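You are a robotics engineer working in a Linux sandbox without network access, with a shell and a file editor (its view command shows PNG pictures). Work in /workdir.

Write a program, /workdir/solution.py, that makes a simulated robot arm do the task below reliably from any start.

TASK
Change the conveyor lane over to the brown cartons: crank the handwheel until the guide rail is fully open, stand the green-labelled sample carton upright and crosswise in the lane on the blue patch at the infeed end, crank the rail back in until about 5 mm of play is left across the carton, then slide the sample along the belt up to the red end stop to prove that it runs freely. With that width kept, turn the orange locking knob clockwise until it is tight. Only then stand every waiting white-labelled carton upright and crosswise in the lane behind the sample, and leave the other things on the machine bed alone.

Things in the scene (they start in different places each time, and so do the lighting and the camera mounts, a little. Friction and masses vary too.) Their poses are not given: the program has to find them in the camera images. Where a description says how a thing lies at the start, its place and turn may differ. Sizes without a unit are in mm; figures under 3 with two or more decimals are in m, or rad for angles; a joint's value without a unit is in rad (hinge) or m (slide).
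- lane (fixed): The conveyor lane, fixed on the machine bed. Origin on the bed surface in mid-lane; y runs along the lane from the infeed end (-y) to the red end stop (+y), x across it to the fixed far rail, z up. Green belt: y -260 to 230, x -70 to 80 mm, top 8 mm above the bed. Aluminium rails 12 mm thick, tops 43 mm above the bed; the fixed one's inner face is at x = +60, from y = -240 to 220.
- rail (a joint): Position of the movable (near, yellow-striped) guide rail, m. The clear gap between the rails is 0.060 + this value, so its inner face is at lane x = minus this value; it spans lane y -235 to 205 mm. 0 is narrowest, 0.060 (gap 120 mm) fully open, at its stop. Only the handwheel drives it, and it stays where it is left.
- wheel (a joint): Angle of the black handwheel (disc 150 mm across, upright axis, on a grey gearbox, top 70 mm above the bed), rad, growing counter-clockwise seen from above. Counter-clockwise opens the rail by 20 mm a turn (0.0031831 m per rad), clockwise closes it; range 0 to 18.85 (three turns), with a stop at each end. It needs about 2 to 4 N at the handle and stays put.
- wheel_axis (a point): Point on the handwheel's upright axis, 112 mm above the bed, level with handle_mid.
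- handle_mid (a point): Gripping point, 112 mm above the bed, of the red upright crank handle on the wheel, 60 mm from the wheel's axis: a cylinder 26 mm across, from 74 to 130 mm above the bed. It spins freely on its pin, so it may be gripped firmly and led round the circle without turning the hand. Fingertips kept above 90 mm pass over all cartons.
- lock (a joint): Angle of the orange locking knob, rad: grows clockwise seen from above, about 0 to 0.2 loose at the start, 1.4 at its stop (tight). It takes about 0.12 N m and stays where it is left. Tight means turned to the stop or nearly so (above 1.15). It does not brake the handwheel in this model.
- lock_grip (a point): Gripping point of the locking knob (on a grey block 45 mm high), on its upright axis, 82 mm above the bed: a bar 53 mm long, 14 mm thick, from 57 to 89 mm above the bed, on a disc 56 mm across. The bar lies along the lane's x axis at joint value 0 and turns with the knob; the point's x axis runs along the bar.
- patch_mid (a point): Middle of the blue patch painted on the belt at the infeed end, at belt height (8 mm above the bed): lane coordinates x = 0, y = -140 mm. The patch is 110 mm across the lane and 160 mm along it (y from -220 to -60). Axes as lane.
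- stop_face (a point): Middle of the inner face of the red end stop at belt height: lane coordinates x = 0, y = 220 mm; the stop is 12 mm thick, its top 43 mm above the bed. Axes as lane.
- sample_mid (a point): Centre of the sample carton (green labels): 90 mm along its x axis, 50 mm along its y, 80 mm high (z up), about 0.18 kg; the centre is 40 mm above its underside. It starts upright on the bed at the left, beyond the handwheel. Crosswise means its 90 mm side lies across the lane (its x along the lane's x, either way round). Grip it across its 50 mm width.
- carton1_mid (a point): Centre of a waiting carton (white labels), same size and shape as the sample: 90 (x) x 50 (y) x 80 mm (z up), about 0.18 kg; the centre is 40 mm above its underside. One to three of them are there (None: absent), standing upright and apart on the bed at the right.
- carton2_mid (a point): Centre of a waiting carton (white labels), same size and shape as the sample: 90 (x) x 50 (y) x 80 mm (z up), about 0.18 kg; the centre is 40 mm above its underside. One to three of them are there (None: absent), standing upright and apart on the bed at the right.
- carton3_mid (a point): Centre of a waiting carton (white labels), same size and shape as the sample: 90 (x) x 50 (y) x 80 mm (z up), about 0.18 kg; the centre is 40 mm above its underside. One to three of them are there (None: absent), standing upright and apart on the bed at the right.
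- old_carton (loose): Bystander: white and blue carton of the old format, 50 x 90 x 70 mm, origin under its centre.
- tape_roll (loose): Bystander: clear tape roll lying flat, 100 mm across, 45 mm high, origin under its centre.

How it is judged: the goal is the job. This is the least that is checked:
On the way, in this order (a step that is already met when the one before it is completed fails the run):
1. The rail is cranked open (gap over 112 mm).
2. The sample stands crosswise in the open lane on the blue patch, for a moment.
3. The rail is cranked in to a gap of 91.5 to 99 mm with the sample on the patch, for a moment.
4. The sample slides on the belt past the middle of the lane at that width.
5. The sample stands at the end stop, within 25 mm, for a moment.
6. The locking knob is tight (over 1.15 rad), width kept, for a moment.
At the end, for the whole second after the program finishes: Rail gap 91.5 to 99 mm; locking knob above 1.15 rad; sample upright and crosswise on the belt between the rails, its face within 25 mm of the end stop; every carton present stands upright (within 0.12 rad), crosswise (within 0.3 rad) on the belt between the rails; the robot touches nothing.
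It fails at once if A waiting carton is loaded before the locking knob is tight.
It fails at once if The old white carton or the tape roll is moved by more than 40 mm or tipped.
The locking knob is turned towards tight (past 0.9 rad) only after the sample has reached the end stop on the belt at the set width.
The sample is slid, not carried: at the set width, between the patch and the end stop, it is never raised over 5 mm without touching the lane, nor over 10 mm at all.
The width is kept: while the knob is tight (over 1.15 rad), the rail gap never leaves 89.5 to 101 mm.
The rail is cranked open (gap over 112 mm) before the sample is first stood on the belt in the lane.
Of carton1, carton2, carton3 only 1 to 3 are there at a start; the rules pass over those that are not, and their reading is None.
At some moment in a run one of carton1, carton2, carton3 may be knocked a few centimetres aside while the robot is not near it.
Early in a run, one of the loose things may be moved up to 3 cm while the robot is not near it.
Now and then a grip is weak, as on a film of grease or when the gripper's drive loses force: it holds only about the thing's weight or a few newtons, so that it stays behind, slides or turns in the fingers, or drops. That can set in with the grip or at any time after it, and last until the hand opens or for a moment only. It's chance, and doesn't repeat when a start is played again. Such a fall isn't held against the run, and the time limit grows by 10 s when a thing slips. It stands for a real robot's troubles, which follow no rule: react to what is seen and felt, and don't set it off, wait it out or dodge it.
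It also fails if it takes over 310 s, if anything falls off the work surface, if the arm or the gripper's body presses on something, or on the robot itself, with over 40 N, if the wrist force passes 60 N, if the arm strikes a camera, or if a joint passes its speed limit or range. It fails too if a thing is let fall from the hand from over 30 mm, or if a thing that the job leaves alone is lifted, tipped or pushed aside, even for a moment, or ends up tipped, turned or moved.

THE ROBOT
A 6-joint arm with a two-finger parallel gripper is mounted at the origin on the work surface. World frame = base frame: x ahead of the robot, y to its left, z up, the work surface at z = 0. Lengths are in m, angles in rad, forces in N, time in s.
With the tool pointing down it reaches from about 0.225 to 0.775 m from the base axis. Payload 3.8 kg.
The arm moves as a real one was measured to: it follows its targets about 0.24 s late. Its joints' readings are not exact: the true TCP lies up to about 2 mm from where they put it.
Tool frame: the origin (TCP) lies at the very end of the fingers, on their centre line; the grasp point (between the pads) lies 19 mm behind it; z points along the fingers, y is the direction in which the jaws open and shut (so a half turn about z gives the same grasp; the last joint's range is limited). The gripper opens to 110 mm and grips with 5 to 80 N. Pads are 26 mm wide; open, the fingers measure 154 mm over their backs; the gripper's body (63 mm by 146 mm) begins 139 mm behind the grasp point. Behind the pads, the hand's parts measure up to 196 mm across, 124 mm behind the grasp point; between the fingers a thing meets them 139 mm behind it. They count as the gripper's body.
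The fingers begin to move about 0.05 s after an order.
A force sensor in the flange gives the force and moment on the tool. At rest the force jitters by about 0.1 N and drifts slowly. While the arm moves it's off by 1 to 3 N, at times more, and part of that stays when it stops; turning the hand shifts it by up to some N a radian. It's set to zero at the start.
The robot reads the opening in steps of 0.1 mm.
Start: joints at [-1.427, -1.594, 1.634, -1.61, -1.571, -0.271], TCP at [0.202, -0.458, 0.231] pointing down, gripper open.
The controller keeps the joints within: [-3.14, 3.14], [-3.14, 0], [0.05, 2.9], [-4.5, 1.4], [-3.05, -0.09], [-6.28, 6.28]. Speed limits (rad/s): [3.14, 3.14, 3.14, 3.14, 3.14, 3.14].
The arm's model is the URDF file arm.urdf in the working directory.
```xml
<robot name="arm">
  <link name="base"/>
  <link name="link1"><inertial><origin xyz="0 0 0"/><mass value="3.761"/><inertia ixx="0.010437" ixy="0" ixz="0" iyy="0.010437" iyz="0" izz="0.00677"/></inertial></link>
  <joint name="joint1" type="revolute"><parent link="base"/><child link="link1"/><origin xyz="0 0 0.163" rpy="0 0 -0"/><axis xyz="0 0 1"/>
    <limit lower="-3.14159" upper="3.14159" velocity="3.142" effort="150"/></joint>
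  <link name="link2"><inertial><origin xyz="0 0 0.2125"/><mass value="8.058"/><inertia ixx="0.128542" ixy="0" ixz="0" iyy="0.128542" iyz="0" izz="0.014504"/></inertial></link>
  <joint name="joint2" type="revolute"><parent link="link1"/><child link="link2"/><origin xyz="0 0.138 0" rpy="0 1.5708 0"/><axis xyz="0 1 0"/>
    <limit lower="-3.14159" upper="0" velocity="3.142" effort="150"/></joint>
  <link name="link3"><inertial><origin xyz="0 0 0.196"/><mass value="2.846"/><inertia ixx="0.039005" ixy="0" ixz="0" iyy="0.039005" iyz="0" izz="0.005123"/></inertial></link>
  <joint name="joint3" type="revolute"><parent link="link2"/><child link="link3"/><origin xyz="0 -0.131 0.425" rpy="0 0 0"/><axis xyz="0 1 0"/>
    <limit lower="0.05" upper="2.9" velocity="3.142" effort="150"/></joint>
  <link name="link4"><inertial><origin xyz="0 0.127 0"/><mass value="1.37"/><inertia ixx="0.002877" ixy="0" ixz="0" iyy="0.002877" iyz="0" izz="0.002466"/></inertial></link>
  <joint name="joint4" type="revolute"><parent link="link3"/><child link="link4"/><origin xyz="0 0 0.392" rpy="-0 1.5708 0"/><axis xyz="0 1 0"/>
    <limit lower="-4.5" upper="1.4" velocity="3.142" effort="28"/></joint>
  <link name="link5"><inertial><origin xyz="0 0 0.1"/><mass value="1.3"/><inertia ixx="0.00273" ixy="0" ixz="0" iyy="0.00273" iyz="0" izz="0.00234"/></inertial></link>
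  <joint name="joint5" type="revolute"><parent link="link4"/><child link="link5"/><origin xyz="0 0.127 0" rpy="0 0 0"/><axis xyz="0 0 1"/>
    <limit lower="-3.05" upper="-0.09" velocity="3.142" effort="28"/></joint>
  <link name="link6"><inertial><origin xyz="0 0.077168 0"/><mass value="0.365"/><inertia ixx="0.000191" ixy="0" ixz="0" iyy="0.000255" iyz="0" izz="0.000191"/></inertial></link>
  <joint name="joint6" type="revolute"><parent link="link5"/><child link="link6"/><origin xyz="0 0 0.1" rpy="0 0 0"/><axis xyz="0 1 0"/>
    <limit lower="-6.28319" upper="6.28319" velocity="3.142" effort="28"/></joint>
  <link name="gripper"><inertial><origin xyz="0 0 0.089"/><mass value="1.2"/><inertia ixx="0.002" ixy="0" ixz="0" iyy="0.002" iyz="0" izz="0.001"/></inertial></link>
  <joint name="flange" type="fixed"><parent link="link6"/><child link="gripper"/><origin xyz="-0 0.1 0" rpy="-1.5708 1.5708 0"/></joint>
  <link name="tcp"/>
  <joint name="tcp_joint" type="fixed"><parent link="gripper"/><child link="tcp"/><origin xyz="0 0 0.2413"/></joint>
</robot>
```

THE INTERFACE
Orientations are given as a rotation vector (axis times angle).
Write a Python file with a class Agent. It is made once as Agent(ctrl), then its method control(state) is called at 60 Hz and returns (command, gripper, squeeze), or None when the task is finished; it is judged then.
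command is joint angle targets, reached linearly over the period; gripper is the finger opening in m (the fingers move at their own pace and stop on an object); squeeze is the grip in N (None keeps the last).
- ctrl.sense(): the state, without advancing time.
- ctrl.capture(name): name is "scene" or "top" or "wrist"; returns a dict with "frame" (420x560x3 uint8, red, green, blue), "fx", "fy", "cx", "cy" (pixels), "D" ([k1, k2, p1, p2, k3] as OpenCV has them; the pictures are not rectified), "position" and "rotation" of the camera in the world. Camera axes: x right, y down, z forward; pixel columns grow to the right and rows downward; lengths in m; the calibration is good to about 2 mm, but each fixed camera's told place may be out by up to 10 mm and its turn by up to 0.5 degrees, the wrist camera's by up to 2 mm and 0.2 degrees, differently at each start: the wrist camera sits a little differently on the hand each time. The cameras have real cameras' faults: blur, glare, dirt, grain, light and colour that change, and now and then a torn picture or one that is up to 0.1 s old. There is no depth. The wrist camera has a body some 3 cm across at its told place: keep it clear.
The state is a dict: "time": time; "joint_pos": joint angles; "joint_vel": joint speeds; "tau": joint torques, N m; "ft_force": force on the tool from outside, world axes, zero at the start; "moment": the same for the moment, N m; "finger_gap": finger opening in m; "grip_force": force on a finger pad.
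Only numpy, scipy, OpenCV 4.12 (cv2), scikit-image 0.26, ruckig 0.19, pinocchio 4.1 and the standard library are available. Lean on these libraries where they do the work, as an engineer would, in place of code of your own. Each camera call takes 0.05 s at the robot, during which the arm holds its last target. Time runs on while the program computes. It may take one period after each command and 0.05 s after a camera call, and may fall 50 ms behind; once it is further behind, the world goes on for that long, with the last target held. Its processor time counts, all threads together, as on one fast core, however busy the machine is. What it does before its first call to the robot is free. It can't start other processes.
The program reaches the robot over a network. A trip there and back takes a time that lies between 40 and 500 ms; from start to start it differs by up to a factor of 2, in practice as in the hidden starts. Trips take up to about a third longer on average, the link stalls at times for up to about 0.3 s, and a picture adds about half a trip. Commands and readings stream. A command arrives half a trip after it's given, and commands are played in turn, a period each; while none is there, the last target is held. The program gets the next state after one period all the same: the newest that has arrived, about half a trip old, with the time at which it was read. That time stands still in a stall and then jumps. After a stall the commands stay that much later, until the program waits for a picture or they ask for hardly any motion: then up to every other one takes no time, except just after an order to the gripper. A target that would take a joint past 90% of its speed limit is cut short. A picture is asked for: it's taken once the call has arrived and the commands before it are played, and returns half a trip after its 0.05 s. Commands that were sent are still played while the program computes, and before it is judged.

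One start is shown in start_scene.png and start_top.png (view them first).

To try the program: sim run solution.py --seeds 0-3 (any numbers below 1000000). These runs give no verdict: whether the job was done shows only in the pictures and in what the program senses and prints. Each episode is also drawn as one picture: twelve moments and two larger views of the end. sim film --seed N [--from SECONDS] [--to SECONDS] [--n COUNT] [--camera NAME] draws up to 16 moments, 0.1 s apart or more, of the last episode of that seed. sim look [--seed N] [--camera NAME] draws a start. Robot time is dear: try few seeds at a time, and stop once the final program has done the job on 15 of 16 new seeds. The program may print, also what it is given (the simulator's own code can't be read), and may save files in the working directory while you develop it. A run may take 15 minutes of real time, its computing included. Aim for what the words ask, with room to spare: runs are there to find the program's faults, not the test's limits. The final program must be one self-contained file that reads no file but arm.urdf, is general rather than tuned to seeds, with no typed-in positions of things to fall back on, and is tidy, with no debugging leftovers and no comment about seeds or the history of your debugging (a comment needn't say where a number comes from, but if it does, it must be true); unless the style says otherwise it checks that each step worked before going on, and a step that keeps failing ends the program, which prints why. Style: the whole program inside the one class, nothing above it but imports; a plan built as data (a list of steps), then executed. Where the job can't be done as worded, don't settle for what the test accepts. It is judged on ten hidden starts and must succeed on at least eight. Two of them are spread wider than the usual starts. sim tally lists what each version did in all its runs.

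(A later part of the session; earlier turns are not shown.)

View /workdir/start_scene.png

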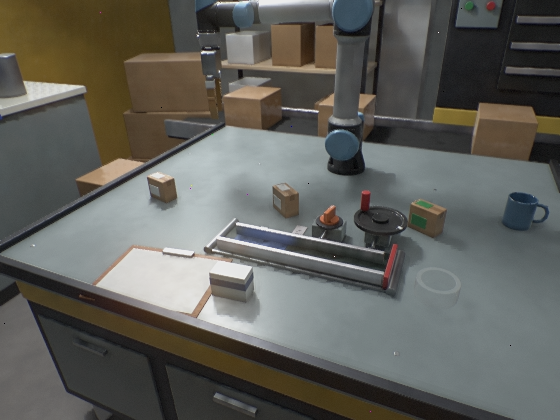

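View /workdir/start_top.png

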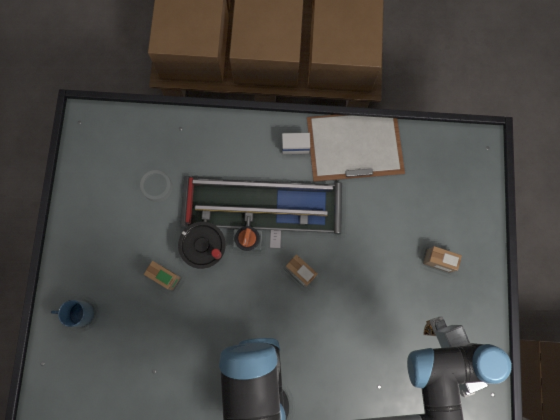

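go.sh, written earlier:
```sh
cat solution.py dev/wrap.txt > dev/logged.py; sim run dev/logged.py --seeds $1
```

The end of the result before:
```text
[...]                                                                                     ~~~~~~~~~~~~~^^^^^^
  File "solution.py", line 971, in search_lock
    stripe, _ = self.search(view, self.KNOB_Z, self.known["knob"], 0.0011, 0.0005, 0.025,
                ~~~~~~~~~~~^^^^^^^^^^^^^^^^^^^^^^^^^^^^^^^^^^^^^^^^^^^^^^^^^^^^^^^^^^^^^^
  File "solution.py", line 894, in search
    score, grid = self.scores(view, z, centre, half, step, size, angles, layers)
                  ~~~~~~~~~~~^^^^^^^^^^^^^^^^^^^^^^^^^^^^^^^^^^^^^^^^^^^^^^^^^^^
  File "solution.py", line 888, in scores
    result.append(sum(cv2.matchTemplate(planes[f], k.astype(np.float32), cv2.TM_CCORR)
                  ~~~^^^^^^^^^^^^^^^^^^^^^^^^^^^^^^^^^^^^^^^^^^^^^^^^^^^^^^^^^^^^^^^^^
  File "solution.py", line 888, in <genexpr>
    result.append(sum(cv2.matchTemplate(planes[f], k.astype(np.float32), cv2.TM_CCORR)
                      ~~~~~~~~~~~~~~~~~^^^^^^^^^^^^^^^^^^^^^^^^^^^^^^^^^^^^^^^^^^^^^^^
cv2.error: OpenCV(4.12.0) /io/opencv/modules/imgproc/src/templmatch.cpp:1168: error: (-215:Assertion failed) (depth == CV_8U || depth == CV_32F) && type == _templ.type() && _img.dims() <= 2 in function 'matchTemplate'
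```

```bash
cd /workdir && cat -n solution.py | sed -n 1,420p
```

```bash
cd /workdir && cat -n solution.py | sed -n 420,820p
```

```bash
cd /workdir && cat -n solution.py | sed -n 820,1300p; cat dev/t10.py; cat dev/go.sh; cat dev/wrap.txt
```

```text
     1	import itertools
     2	from types import SimpleNamespace
     3	
     4	import cv2
     5	import numpy as np
     6	import pinocchio as pin
     7	import ruckig
     8	from scipy import ndimage, optimize, signal
     9	
    10	
    11	class Agent:
    12	    """Changes the conveyor lane over to the brown cartons.
    13	
    14	    The hand always points down; its pose is (x, y, z, yaw) of the TCP, yaw being the heading
    15	    of the tool's x axis. Whatever takes robot time is a generator that yields once a period.
    16	    """
    17	
    18	    class StepFailed(Exception):
    19	        """A step's check did not pass; the message says why."""
    20	
    21	    RATE = 60
    22	
    23	    # The machine and the cartons, m and rad.
    24	    BELT_Z, RAIL_Z, WHEEL_Z, HANDLE_Z, KNOB_Z = 0.008, 0.043, 0.070, 0.130, 0.089
    25	    FIXED_RAIL_X, RAIL_THICKNESS = 0.060, 0.012
    26	    PATCH_Y, STOP_Y = -0.140, 0.220
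    27	    RAIL_OPEN, RAIL_SET, RAIL_PER_RAD = 0.060, 0.0352, 0.0031831
    28	    WHEEL_RADIUS, CRANK_RADIUS, HANDLE_RADIUS, KNOB_RADIUS = 0.075, 0.060, 0.013, 0.028
    29	    LOCK_STOP, BAR = 1.4, 0.014
    30	    LENGTH, WIDTH, HEIGHT = 0.090, 0.050, 0.080
    31	    LABEL = (-0.0075, 0.0375, -0.015, 0.015)  # x and y limits of the label on a carton's top
    32	
    33	    # The hand.
    34	    OPEN, PAD_HALF, FINGER = 0.110, 0.013, 0.022
    35	    CLEAR_Z, REACH = 0.155, 0.775
    36	    CARTON_DEPTHS = (0.045, 0.030)  # how far the fingertips reach down a carton
    37	    SAMPLE_DEPTHS = (0.030,)  # keeps them above the clear tape roll, which may lie beside the sample
    38	    CIRCLE_SHRINK = 0.0093  # share by which the arm's lag shrinks a circle, per (rad/s)^2
    39	
    40	    # The feature maps of a picture. CONTRAST is brightness with edges of either sign; MARGIN is
    41	    # the brown round a label, which overexposure shifts differently from a carton's outline.
    42	    FEATURES = BRIGHT, CONTRAST, BROWN, MARGIN, RED, BLUE, GREEN, PALE = range(8)
    43	
    44	    def __init__(self, ctrl):
    45	        self.ctrl = ctrl
    46	        self.model = pin.buildModelFromUrdf("arm.urdf")
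    47	        self.data = self.model.createData()
    48	        self.tcp = self.model.getFrameId("tcp")
    49	        self.state = ctrl.sense()
    50	        self.joints = np.array(self.state["joint_pos"])
    51	        self.pose = np.array([0.0, 0.0, 0.0, np.pi])
    52	        self.pose = self.start = self.measured_pose()
    53	        self.opening, self.squeeze = self.OPEN, 15.0
    54	        self.known = {}
    55	        self.sample, self.waiting, self.loaded, self.count = None, [], [], 0
    56	        self.carton_outline = self.rectangle(-0.045, 0.045, -0.025, 0.025, 0.004)
    57	        self.label_outline = self.rectangle(*self.LABEL, 0.005) * [1, 1, -1, -1]
    58	        self.script = self.execute(self.make_plan())
    59	
    60	    def control(self, state):
    61	        self.state = state
    62	        if next(self.script, "finished") == "finished":
    63	            return None
    64	        return self.joints, self.opening, self.squeeze
    65	
    66	    # ------------------------------------------------------------------ the plan
    67	
    68	    def make_plan(self):
    69	        """The job as a list of (what, step, tries). Each step looks, acts and checks."""
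    70	        return [
    71	            ("find the machine", self.survey, 3),
    72	            ("crank the rail fully open", self.open_rail, 4),
    73	            ("stand the sample on the blue patch", self.place_sample, 4),
    74	            ("crank the rail in to 5 mm of play", self.set_width, 4),
    75	            ("slide the sample to the end stop", self.slide_sample, 3),
    76	            ("tighten the locking knob", self.tighten_lock, 4),
    77	            ("load the waiting cartons", self.load_cartons, 6),
    78	            ("check the result", self.check_result, 2),
    79	        ]
    80	
    81	    def execute(self, plan):
    82	        for what, step, tries in plan:
    83	            for attempt in range(1, tries + 1):
    84	                try:
    85	                    yield from step(again=attempt > 1)
    86	                    break
    87	                except self.StepFailed as reason:
    88	                    print(f"{self.state['time']:.0f} s: {what}, try {attempt}: {reason}")
    89	                    yield from self.withdraw()
    90	            else:
    91	                print(f"Stopped: could not {what} in {tries} tries.")
    92	                return
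    93	        print(f"Changeover done, {len(self.loaded)} carton(s) loaded behind the sample.")
    94	
    95	    def require(self, condition, reason):
    96	        if not condition:
    97	            raise self.StepFailed(reason)
    98	
    99	    # ------------------------------------------------------------------ steps
   100	
   101	    def survey(self, again):
   102	        """Finds everything roughly from the top camera, then exactly from the wrist camera.
   103	
   104	        Seeing the machine with the hand turned both ways also calibrates the camera's mount.
   105	        """
   106	        if again:
   107	            yield from self.travel(self.start[:2], *self.start[2:])
   108	        known = self.known = {"mount": np.zeros(6)}
   109	        top = self.snap("top")
   110	        rough = known["lane"] = self.search_lane(top, (0.5, 0.0), 0.3, 0.005,
   111	                                                 np.arange(-0.7, 0.71, 0.035))
   112	        cartons = self.search_cartons(top, np.array([0.35, 0.0]), 0.75, 0.004)
   113	        self.camera_offset = self.to_frame(self.pose[[0, 1, 3]],
   114	                                           self.ctrl.capture("wrist")["position"][:2])
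   115	
   116	        views = [(yield from self.look(self.on_lane(0.02, -0.12))),
   117	                 (yield from self.look(self.on_lane(0.0, 0.0), z=0.27))]
   118	        known["lane"] = self.search_lane(views[1], rough[:2], 0.05, 0.002,
   119	                                         rough[2] + np.arange(-0.075, 0.076, 0.015))
   120	        known["rail"] = self.search_rail(views[1])
   121	        lane_parts = [self.rails_edges, self.marks_edges]
   122	        lane_spreads = {"lane": (0.01, 0.01, 0.05), "rail": 0.005}
   123	        known.update(self.fit(views[1:], lane_parts, lane_spreads)[0])
   124	
   125	        def corrected(carton):
   126	            return np.r_[self.on_lane(*self.to_frame(rough, carton[:2])), carton[2]]
   127	        green = [corrected(carton) for carton, _ in cartons if self.is_sample(top, carton)]
   128	        self.waiting = [corrected(carton) for carton, _ in cartons if not self.is_sample(top, carton)]
   129	        self.count = min(max(len(self.waiting), 1), 3)
   130	
   131	        beside = self.on_lane(-0.14, 0.06)
   132	        view = yield from self.look(beside, z=0.27)
   133	        wheel = self.search_wheel(view, beside, 0.25, 0.002)
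   134	        knob = self.search_knob(view, beside, 0.25, 0.002)
   135	        views.append((yield from self.look(wheel)))
   136	        known["wheel"] = self.search_wheel(views[2], wheel, 0.015, 0.001)
   137	        known["knob"] = self.search_knob(views[2], knob, 0.015, 0.001)
   138	        known["crank"] = self.search_crank(views[2])
   139	        turned = known["lane"][2]
   140	        views.append((yield from self.look((wheel + knob) / 2, yaw=turned)))
   141	        views.append((yield from self.look(self.on_lane(-0.02, 0.0), z=0.2, yaw=turned)))
   142	        fitted, quality = self.fit(
   143	            views, [*lane_parts, self.wheel_edges, self.handle_edges, self.knob_edges],
   144	            {**lane_spreads, "wheel": 0.005, "knob": 0.005, "crank": 0.1,
   145	             "mount": [0.003] * 3 + [0.008] * 3}, reaches=(10, 7, 5, 3, 2))
   146	        self.require(quality > 0.45, "the machine's outline does not fit the pictures")
   147	        known.update(fitted)
   148	        self.read_crank_as_dial()
   149	
   150	        if not green:
   151	            spot = self.on_lane(-0.13, 0.42)
   152	            view = yield from self.look(spot, z=0.32)
   153	            green = [carton for carton, _ in self.search_cartons(view, spot, 0.3, 0.003)
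   154	                     if self.is_sample(view, carton)]
   155	        self.require(green, "the sample is not seen")
   156	        self.sample = green[0]
   157	
   158	    def open_rail(self, again):
   159	        if again:
   160	            yield from self.measure_rail()
   161	        remaining = (self.RAIL_OPEN - self.known["rail"][0]) / self.RAIL_PER_RAD
   162	        yield from self.grip_handle(remaining)
   163	        yield from self.turn_wheel(max(remaining - 0.15, 0.0), 1.5)
   164	        yield from self.turn_wheel(0.3, 0.12, feel_for_stop=True)
   165	        yield from self.withdraw()
   166	        yield from self.measure_rail()
   167	        gap = self.FIXED_RAIL_X + self.known["rail"][0]
   168	        self.require(gap > 0.1195, f"the gap is only {1000 * gap:.1f} mm")
   169	
   170	    def place_sample(self, again):
   171	        self.sample = yield from self.inspect(self.sample)
   172	        if not self.stands_on_patch(self.sample):
   173	            yield from self.pick(self.sample, self.waiting, self.SAMPLE_DEPTHS)
   174	            try:
   175	                yield from self.put_in_lane(0.009, self.PATCH_Y, self.waiting)
   176	            finally:
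   177	                self.sample = self.carried
   178	            self.sample = yield from self.inspect(self.sample)
   179	        self.require(self.stands_on_patch(self.sample), "the sample is not crosswise on the patch")
   180	
   181	    def set_width(self, again):
   182	        if again:
   183	            yield from self.measure_rail()
   184	        turn = (self.RAIL_SET - self.known["rail"][0]) / self.RAIL_PER_RAD
   185	        yield from self.grip_handle(turn)
   186	        yield from self.turn_wheel(turn, 1.4)
   187	        yield from self.withdraw()
   188	        yield from self.measure_rail()
   189	        play = self.FIXED_RAIL_X + self.known["rail"][0] - self.LENGTH
   190	        self.require(abs(self.known["rail"][0] - self.RAIL_SET) <= 0.0007,
   191	                     f"the play is {1000 * play:.1f} mm")
   192	
   193	    def slide_sample(self, again):
   194	        """Pushes low down with the edges of both fingers, so that only the rails guide the sample."""
   195	        self.sample = yield from self.inspect(self.sample)
   196	        self.require(self.stands_in_lane(self.sample), "the sample is not crosswise in the lane")
   197	        x, behind = self.lane_middle(), self.WIDTH / 2 + self.PAD_HALF
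   198	        start, end = self.in_lane(self.sample)[1] - behind, self.STOP_Y - self.WIDTH / 2 - behind
   199	        self.opening = 0.030
   200	        yield from self.travel(self.on_lane(x, start - 0.012), self.CLEAR_Z,
   201	                               self.known["lane"][2] + 1.5 * np.pi)
   202	        yield from self.descend(self.BELT_Z + 0.009, "the fingers met something behind the sample",
   203	                                slow_from=self.BELT_Z + self.HEIGHT + 0.008)
   204	        felt = yield from self.tare()
   205	        along = self.heading(self.known["lane"][2] + np.pi / 2)
   206	        jammed = yield from self.move(self.on_lane(x, end - 0.003), speed=0.055,
   207	                                      guard=lambda: np.linalg.norm(felt()[:3]) > 15)
   208	        if not jammed:
   209	            felt = yield from self.tare()
   210	            yield from self.move(self.on_lane(x, end + 0.003), speed=0.0025,
   211	                                 guard=lambda: -felt()[:2] @ along > 4)
   212	        self.sample[:2] = self.pose[:2] + behind * along
   213	        yield from self.move(self.pose[:2] - 0.008 * along)
   214	        self.require(not jammed, "the sample does not run freely")
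   215	        self.sample = yield from self.inspect(self.sample)
   216	        self.require(self.stands_at_stop(self.sample), "the sample is not at the end stop")
   217	
   218	    def tighten_lock(self, again):
   219	        angle = yield from self.measure_lock()
   220	        if not again:
   221	            angle = np.clip(angle, 0.0, 0.2)
   222	        self.opening = 0.044
   223	        yield from self.travel(self.known["knob"], self.CLEAR_Z, self.known["lane"][2] + np.pi - angle)
   224	        yield from self.descend(0.064, "the fingers met the knob", slow_from=self.KNOB_Z + 0.008)
   225	        yield from self.set_jaws(0.0, 25.0)
   226	        self.require(self.holds(self.BAR), "the knob's bar is not between the fingers")
   227	        tight = self.pose[3] - (self.LOCK_STOP - angle)
   228	        felt = yield from self.tare()
   229	        at_stop = yield from self.move(yaw=min(tight + 0.06, self.pose[3]), speed=0.15,
   230	                                       guard=lambda: felt()[5] > 0.7)
   231	        if not at_stop:
   232	            felt = yield from self.tare()
   233	            at_stop = yield from self.move(yaw=tight - 0.25, speed=0.025,
   234	                                           guard=lambda: felt()[5] > 0.22)
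   235	        turned = self.known["lane"][2] + np.pi - self.pose[3]
   236	        felt_tight = at_stop and self.holds(self.BAR) and abs(turned - self.LOCK_STOP) < 0.15
   237	        yield from self.withdraw()
   238	        angle = yield from self.measure_lock()
   239	        self.require(felt_tight or angle > self.LOCK_STOP - 0.08,
   240	                     f"the knob is at {angle:.2f} rad, not tight")
   241	
   242	    def load_cartons(self, again):
   243	        def awkwardness(carton):
   244	            others = [other for other in self.waiting if other is not carton]
   245	            return (-self.choose_grip(carton, others, self.CARTON_DEPTHS)[1],
   246	                    np.linalg.norm(carton[:2] - self.on_lane(0.0, -0.3)))
   247	
   248	        yield from self.take_stock(thorough=True)
   249	        while self.waiting:
   250	            before = len(self.loaded)
   251	            self.waiting = sorted(self.waiting, key=awkwardness)
   252	            self.waiting[0] = yield from self.inspect(self.waiting[0])
   253	            others, slot = [self.sample, *self.loaded, *self.waiting[1:]], self.free_slot()
   254	            yield from self.pick(self.waiting[0], others, self.CARTON_DEPTHS)
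   255	            try:
   256	                yield from self.put_in_lane(self.lane_middle(), slot, others)
   257	            finally:
   258	                self.waiting[0] = self.carried
   259	            yield from self.take_stock(thorough=len(self.waiting) == 1)
   260	            self.require(len(self.loaded) > before, "the carton does not stand in the lane")
   261	
   262	    def check_result(self, again):
   263	        if again:
   264	            yield from self.load_cartons(again)
   265	        self.require(len(self.loaded) >= self.count, "a carton is out of sight or has fallen over")
   266	        self.sample = yield from self.inspect(self.sample)
   267	        self.require(self.stands_at_stop(self.sample), "the sample has left the end stop")
   268	
   269	    # ------------------------------------------------------------------ wheel and knob
   270	
   271	    def measure_rail(self):
   272	        """Measures the handle's angle and the rail's position."""
   273	        view = yield from self.look(self.known["wheel"])
   274	        fitted, _ = self.fit([view], [self.wheel_edges, self.handle_edges],
   275	                             {"wheel": 0.0003, "crank": 0.1}, {"crank": self.search_crank(view)},
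   276	                             reaches=(5, 3, 2))
   277	        self.known.update(wheel=fitted["wheel"], crank=fitted["crank"])
   278	        view = yield from self.look(self.on_lane(0.0, 0.06))
   279	        fitted, _ = self.fit([view], [self.rails_edges], {"lane": (0.001, 0.001, 0.002), "rail": 0.005},
   280	                             {"rail": self.search_rail(view)}, reaches=(5, 3, 2))
   281	        self.known["rail"] = fitted["rail"]
   282	        self.read_crank_as_dial()
   283	
   284	    def read_crank_as_dial(self):
   285	        """Sharpens the rail's position as seen: the handle points along the lane's x every 20 mm."""
   286	        known = self.known
   287	        seen = known["rail"] / self.RAIL_PER_RAD
   288	        correction = self.wrap(known["crank"] - known["lane"][2] - seen) * self.RAIL_PER_RAD
   289	        self.require(abs(correction[0]) < 0.004, "the rail and the crank do not agree")
   290	        known["rail"] = known["rail"] + correction
   291	
   292	    def measure_lock(self):
   293	        view = yield from self.look(self.known["knob"], yaw=self.pose[3])
   294	        fitted, _ = self.fit([view], [self.knob_edges], {"knob": 0.001}, reaches=(4, 2))
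   295	        self.known["knob"] = fitted["knob"]
   296	        return self.search_lock(view)
   297	
   298	    def grip_handle(self, turn):
   299	        """Grips the handle so that the pads will push it squarely at the end of the turn."""
   300	        yaw = self.nearest_yaw(self.known["crank"][0] + turn)
   301	        self.opening = 0.055
   302	        yield from self.travel(self.handle_position(self.known), self.CLEAR_Z, yaw)
   303	        yield from self.descend(0.095, "the fingers met the handle")
   304	        yield from self.set_jaws(0.0, 15.0)
   305	        self.require(self.holds(2 * self.HANDLE_RADIUS), "the handle is not between the fingers")
   306	
   307	    def turn_wheel(self, turn, speed, feel_for_stop=False):
   308	        """Leads the gripped handle round the wheel's axis, by an angle or up to the wheel's stop."""
   309	        start, grip = self.known["crank"][0], self.pose.copy()
   310	        axis = grip[:2] - self.CRANK_RADIUS * self.heading(start)
   311	        felt = yield from self.tare()
   312	
   313	        def circle():
   314	            for angle, rate in self.profile(turn, speed, 2.0):
   315	                radius = self.CRANK_RADIUS * (1 + self.CIRCLE_SHRINK * rate ** 2)
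   316	                yield np.r_[axis + radius * self.heading(start + angle), grip[2:]]
   317	
   318	        def resists():
   319	            return np.linalg.norm(felt()[:3]) > (10 if feel_for_stop else 24)
   320	
   321	        def slipped():
   322	            return not self.holds(2 * self.HANDLE_RADIUS)
   323	
   324	        stopped = yield from self.follow(circle(), resists, slipped)
   325	        self.known["crank"] = np.array([np.arctan2(*(self.pose[:2] - axis)[::-1])])
   326	        self.require(not slipped(), "the handle slipped in the fingers")
   327	        self.require(feel_for_stop or not stopped, "the handle resists")
   328	
   329	    # ------------------------------------------------------------------ cartons
   330	
   331	    def lane_middle(self):
   332	        return (self.FIXED_RAIL_X - self.known["rail"][0]) / 2
   333	
   334	    def stands_in_lane(self, carton):
   335	        x, y = self.in_lane(carton)
   336	        play = self.FIXED_RAIL_X + self.known["rail"][0] - self.LENGTH
   337	        return (abs(x - self.lane_middle()) < play / 2 + 0.004 and -0.215 < y < self.STOP_Y
   338	                and abs(self.wrap(carton[2] - self.known["lane"][2], np.pi)) < 0.15)
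   339	
   340	    def stands_on_patch(self, carton):
   341	        return self.stands_in_lane(carton) and abs(self.in_lane(carton)[1] - self.PATCH_Y) < 0.03
   342	
   343	    def stands_at_stop(self, carton):
   344	        face = self.in_lane(carton)[1] + self.WIDTH / 2
   345	        return self.stands_in_lane(carton) and self.STOP_Y - face < 0.01
   346	
   347	    def free_slot(self):
   348	        """A place along the lane, near the infeed end, that leaves room for the cartons to come."""
   349	        taken = [self.in_lane(carton)[1] for carton in [self.sample, *self.loaded]]
   350	        wanted = -0.17 + 0.105 * (len(self.waiting) - 1)
   351	        free = [y for y in np.arange(-0.18, 0.11, 0.005) if all(abs(y - t) > 0.095 for t in taken)]
   352	        self.require(free, "there is no room left in the lane")
   353	        return min(free, key=lambda y: (self.ceiling(self.on_lane(self.lane_middle(), y)) < self.CLEAR_Z,
   354	                                        abs(y - wanted)))
   355	
   356	    def nearest_yaw(self, direction):
   357	        """Of the two hand yaws along a direction, the one with the camera facing away from the base."""
   358	        usual = self.known["lane"][2] + np.pi
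   359	        return usual + self.wrap(direction - usual, np.pi)
   360	
   361	    def support(self, carton):
   362	        """The height that a carton at this place stands on."""
   363	        x, y = self.in_lane(carton)
   364	        return self.BELT_Z if -0.07 < x < 0.08 and -0.26 < y < 0.23 else 0.0
   365	
   366	    def take_stock(self, thorough):
   367	        """Finds the white-labelled cartons again and sorts them by where they stand.
   368	
   369	        Each is looked at from above unless it has been seen well already. A thorough search also
   370	        covers the lane, and the bed at its right, for cartons that nothing is known of.
   371	        """
   372	        remembered = self.waiting + (self.loaded if thorough else [])
   373	        sure, doubtful = [], list(remembered)
   374	
   375	        def scan(spot, z):
   376	            view = yield from self.look(spot, z)
   377	            for carton, quality in self.search_cartons(view, spot, 0.33, 0.003):
   378	                if quality > 0.7 or np.linalg.norm(carton[:2] - spot) < 0.06:
   379	                    sure.append((carton, quality))
   380	                else:
   381	                    doubtful.append(carton)
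   382	
   383	        def among(carton, others, distance):
   384	            return any(np.linalg.norm(carton[:2] - other[:2]) < distance for other in others)
   385	
   386	        if thorough:
   387	            yield from scan(self.on_lane(0.0, -0.06), 0.28)
   388	            yield from scan(self.on_lane(-0.17, -0.33), 0.32)
   389	        visited = []
   390	        for carton in doubtful:
   391	            if not among(carton, [self.sample, *visited, *(c for c, _ in sure)], 0.045):
   392	                visited.append(carton)
   393	                yield from scan(carton[:2], 0.22)
   394	        for carton in remembered:
   395	            if not among(carton, [c for c, _ in sure], 0.07):
   396	                found = yield from self.find(carton)
   397	                sure += [] if found is None else [(found, 1.0)]
   398	        cartons = []
   399	        sure.sort(key=lambda entry: -entry[1])
   400	        for carton in [c for c, _ in sure] + ([] if thorough else self.loaded):
   401	            if not among(carton, [self.sample, *cartons], 0.045):
   402	                cartons.append(carton)
   403	        self.loaded = [carton for carton in cartons if self.stands_in_lane(carton)]
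   404	        self.waiting = [carton for carton in cartons if not self.stands_in_lane(carton)]
   405	        self.count = min(max(self.count, len(cartons)), 3)
   406	
   407	    def fit_carton(self, view, guess):
   408	        """The pose of an upright carton, its x axis towards the label's end, and the fit's quality."""
   409	        fitted, quality = self.fit(
   410	            [view], [self.carton_edges], {"carton": (0.01, 0.01, 0.2), "base": 0.001},
   411	            {"carton": guess, "base": np.array([self.support(guess)]), "pitch": np.zeros(1)},
   412	            reaches=(7, 4, 3, 2))
   413	        return fitted["carton"], quality
   414	
   415	    def find(self, carton):
   416	        """The exact pose of the upright carton near a given one, or None.
   417	
   418	        It is seen from straight above, or from one side after another if glare hides its top.
   419	        """
   420	        sides, recentred = [(0, 0), (0, 0.09), (0, -0.09), (-0.09, 0), (0.04, 0)], False
```

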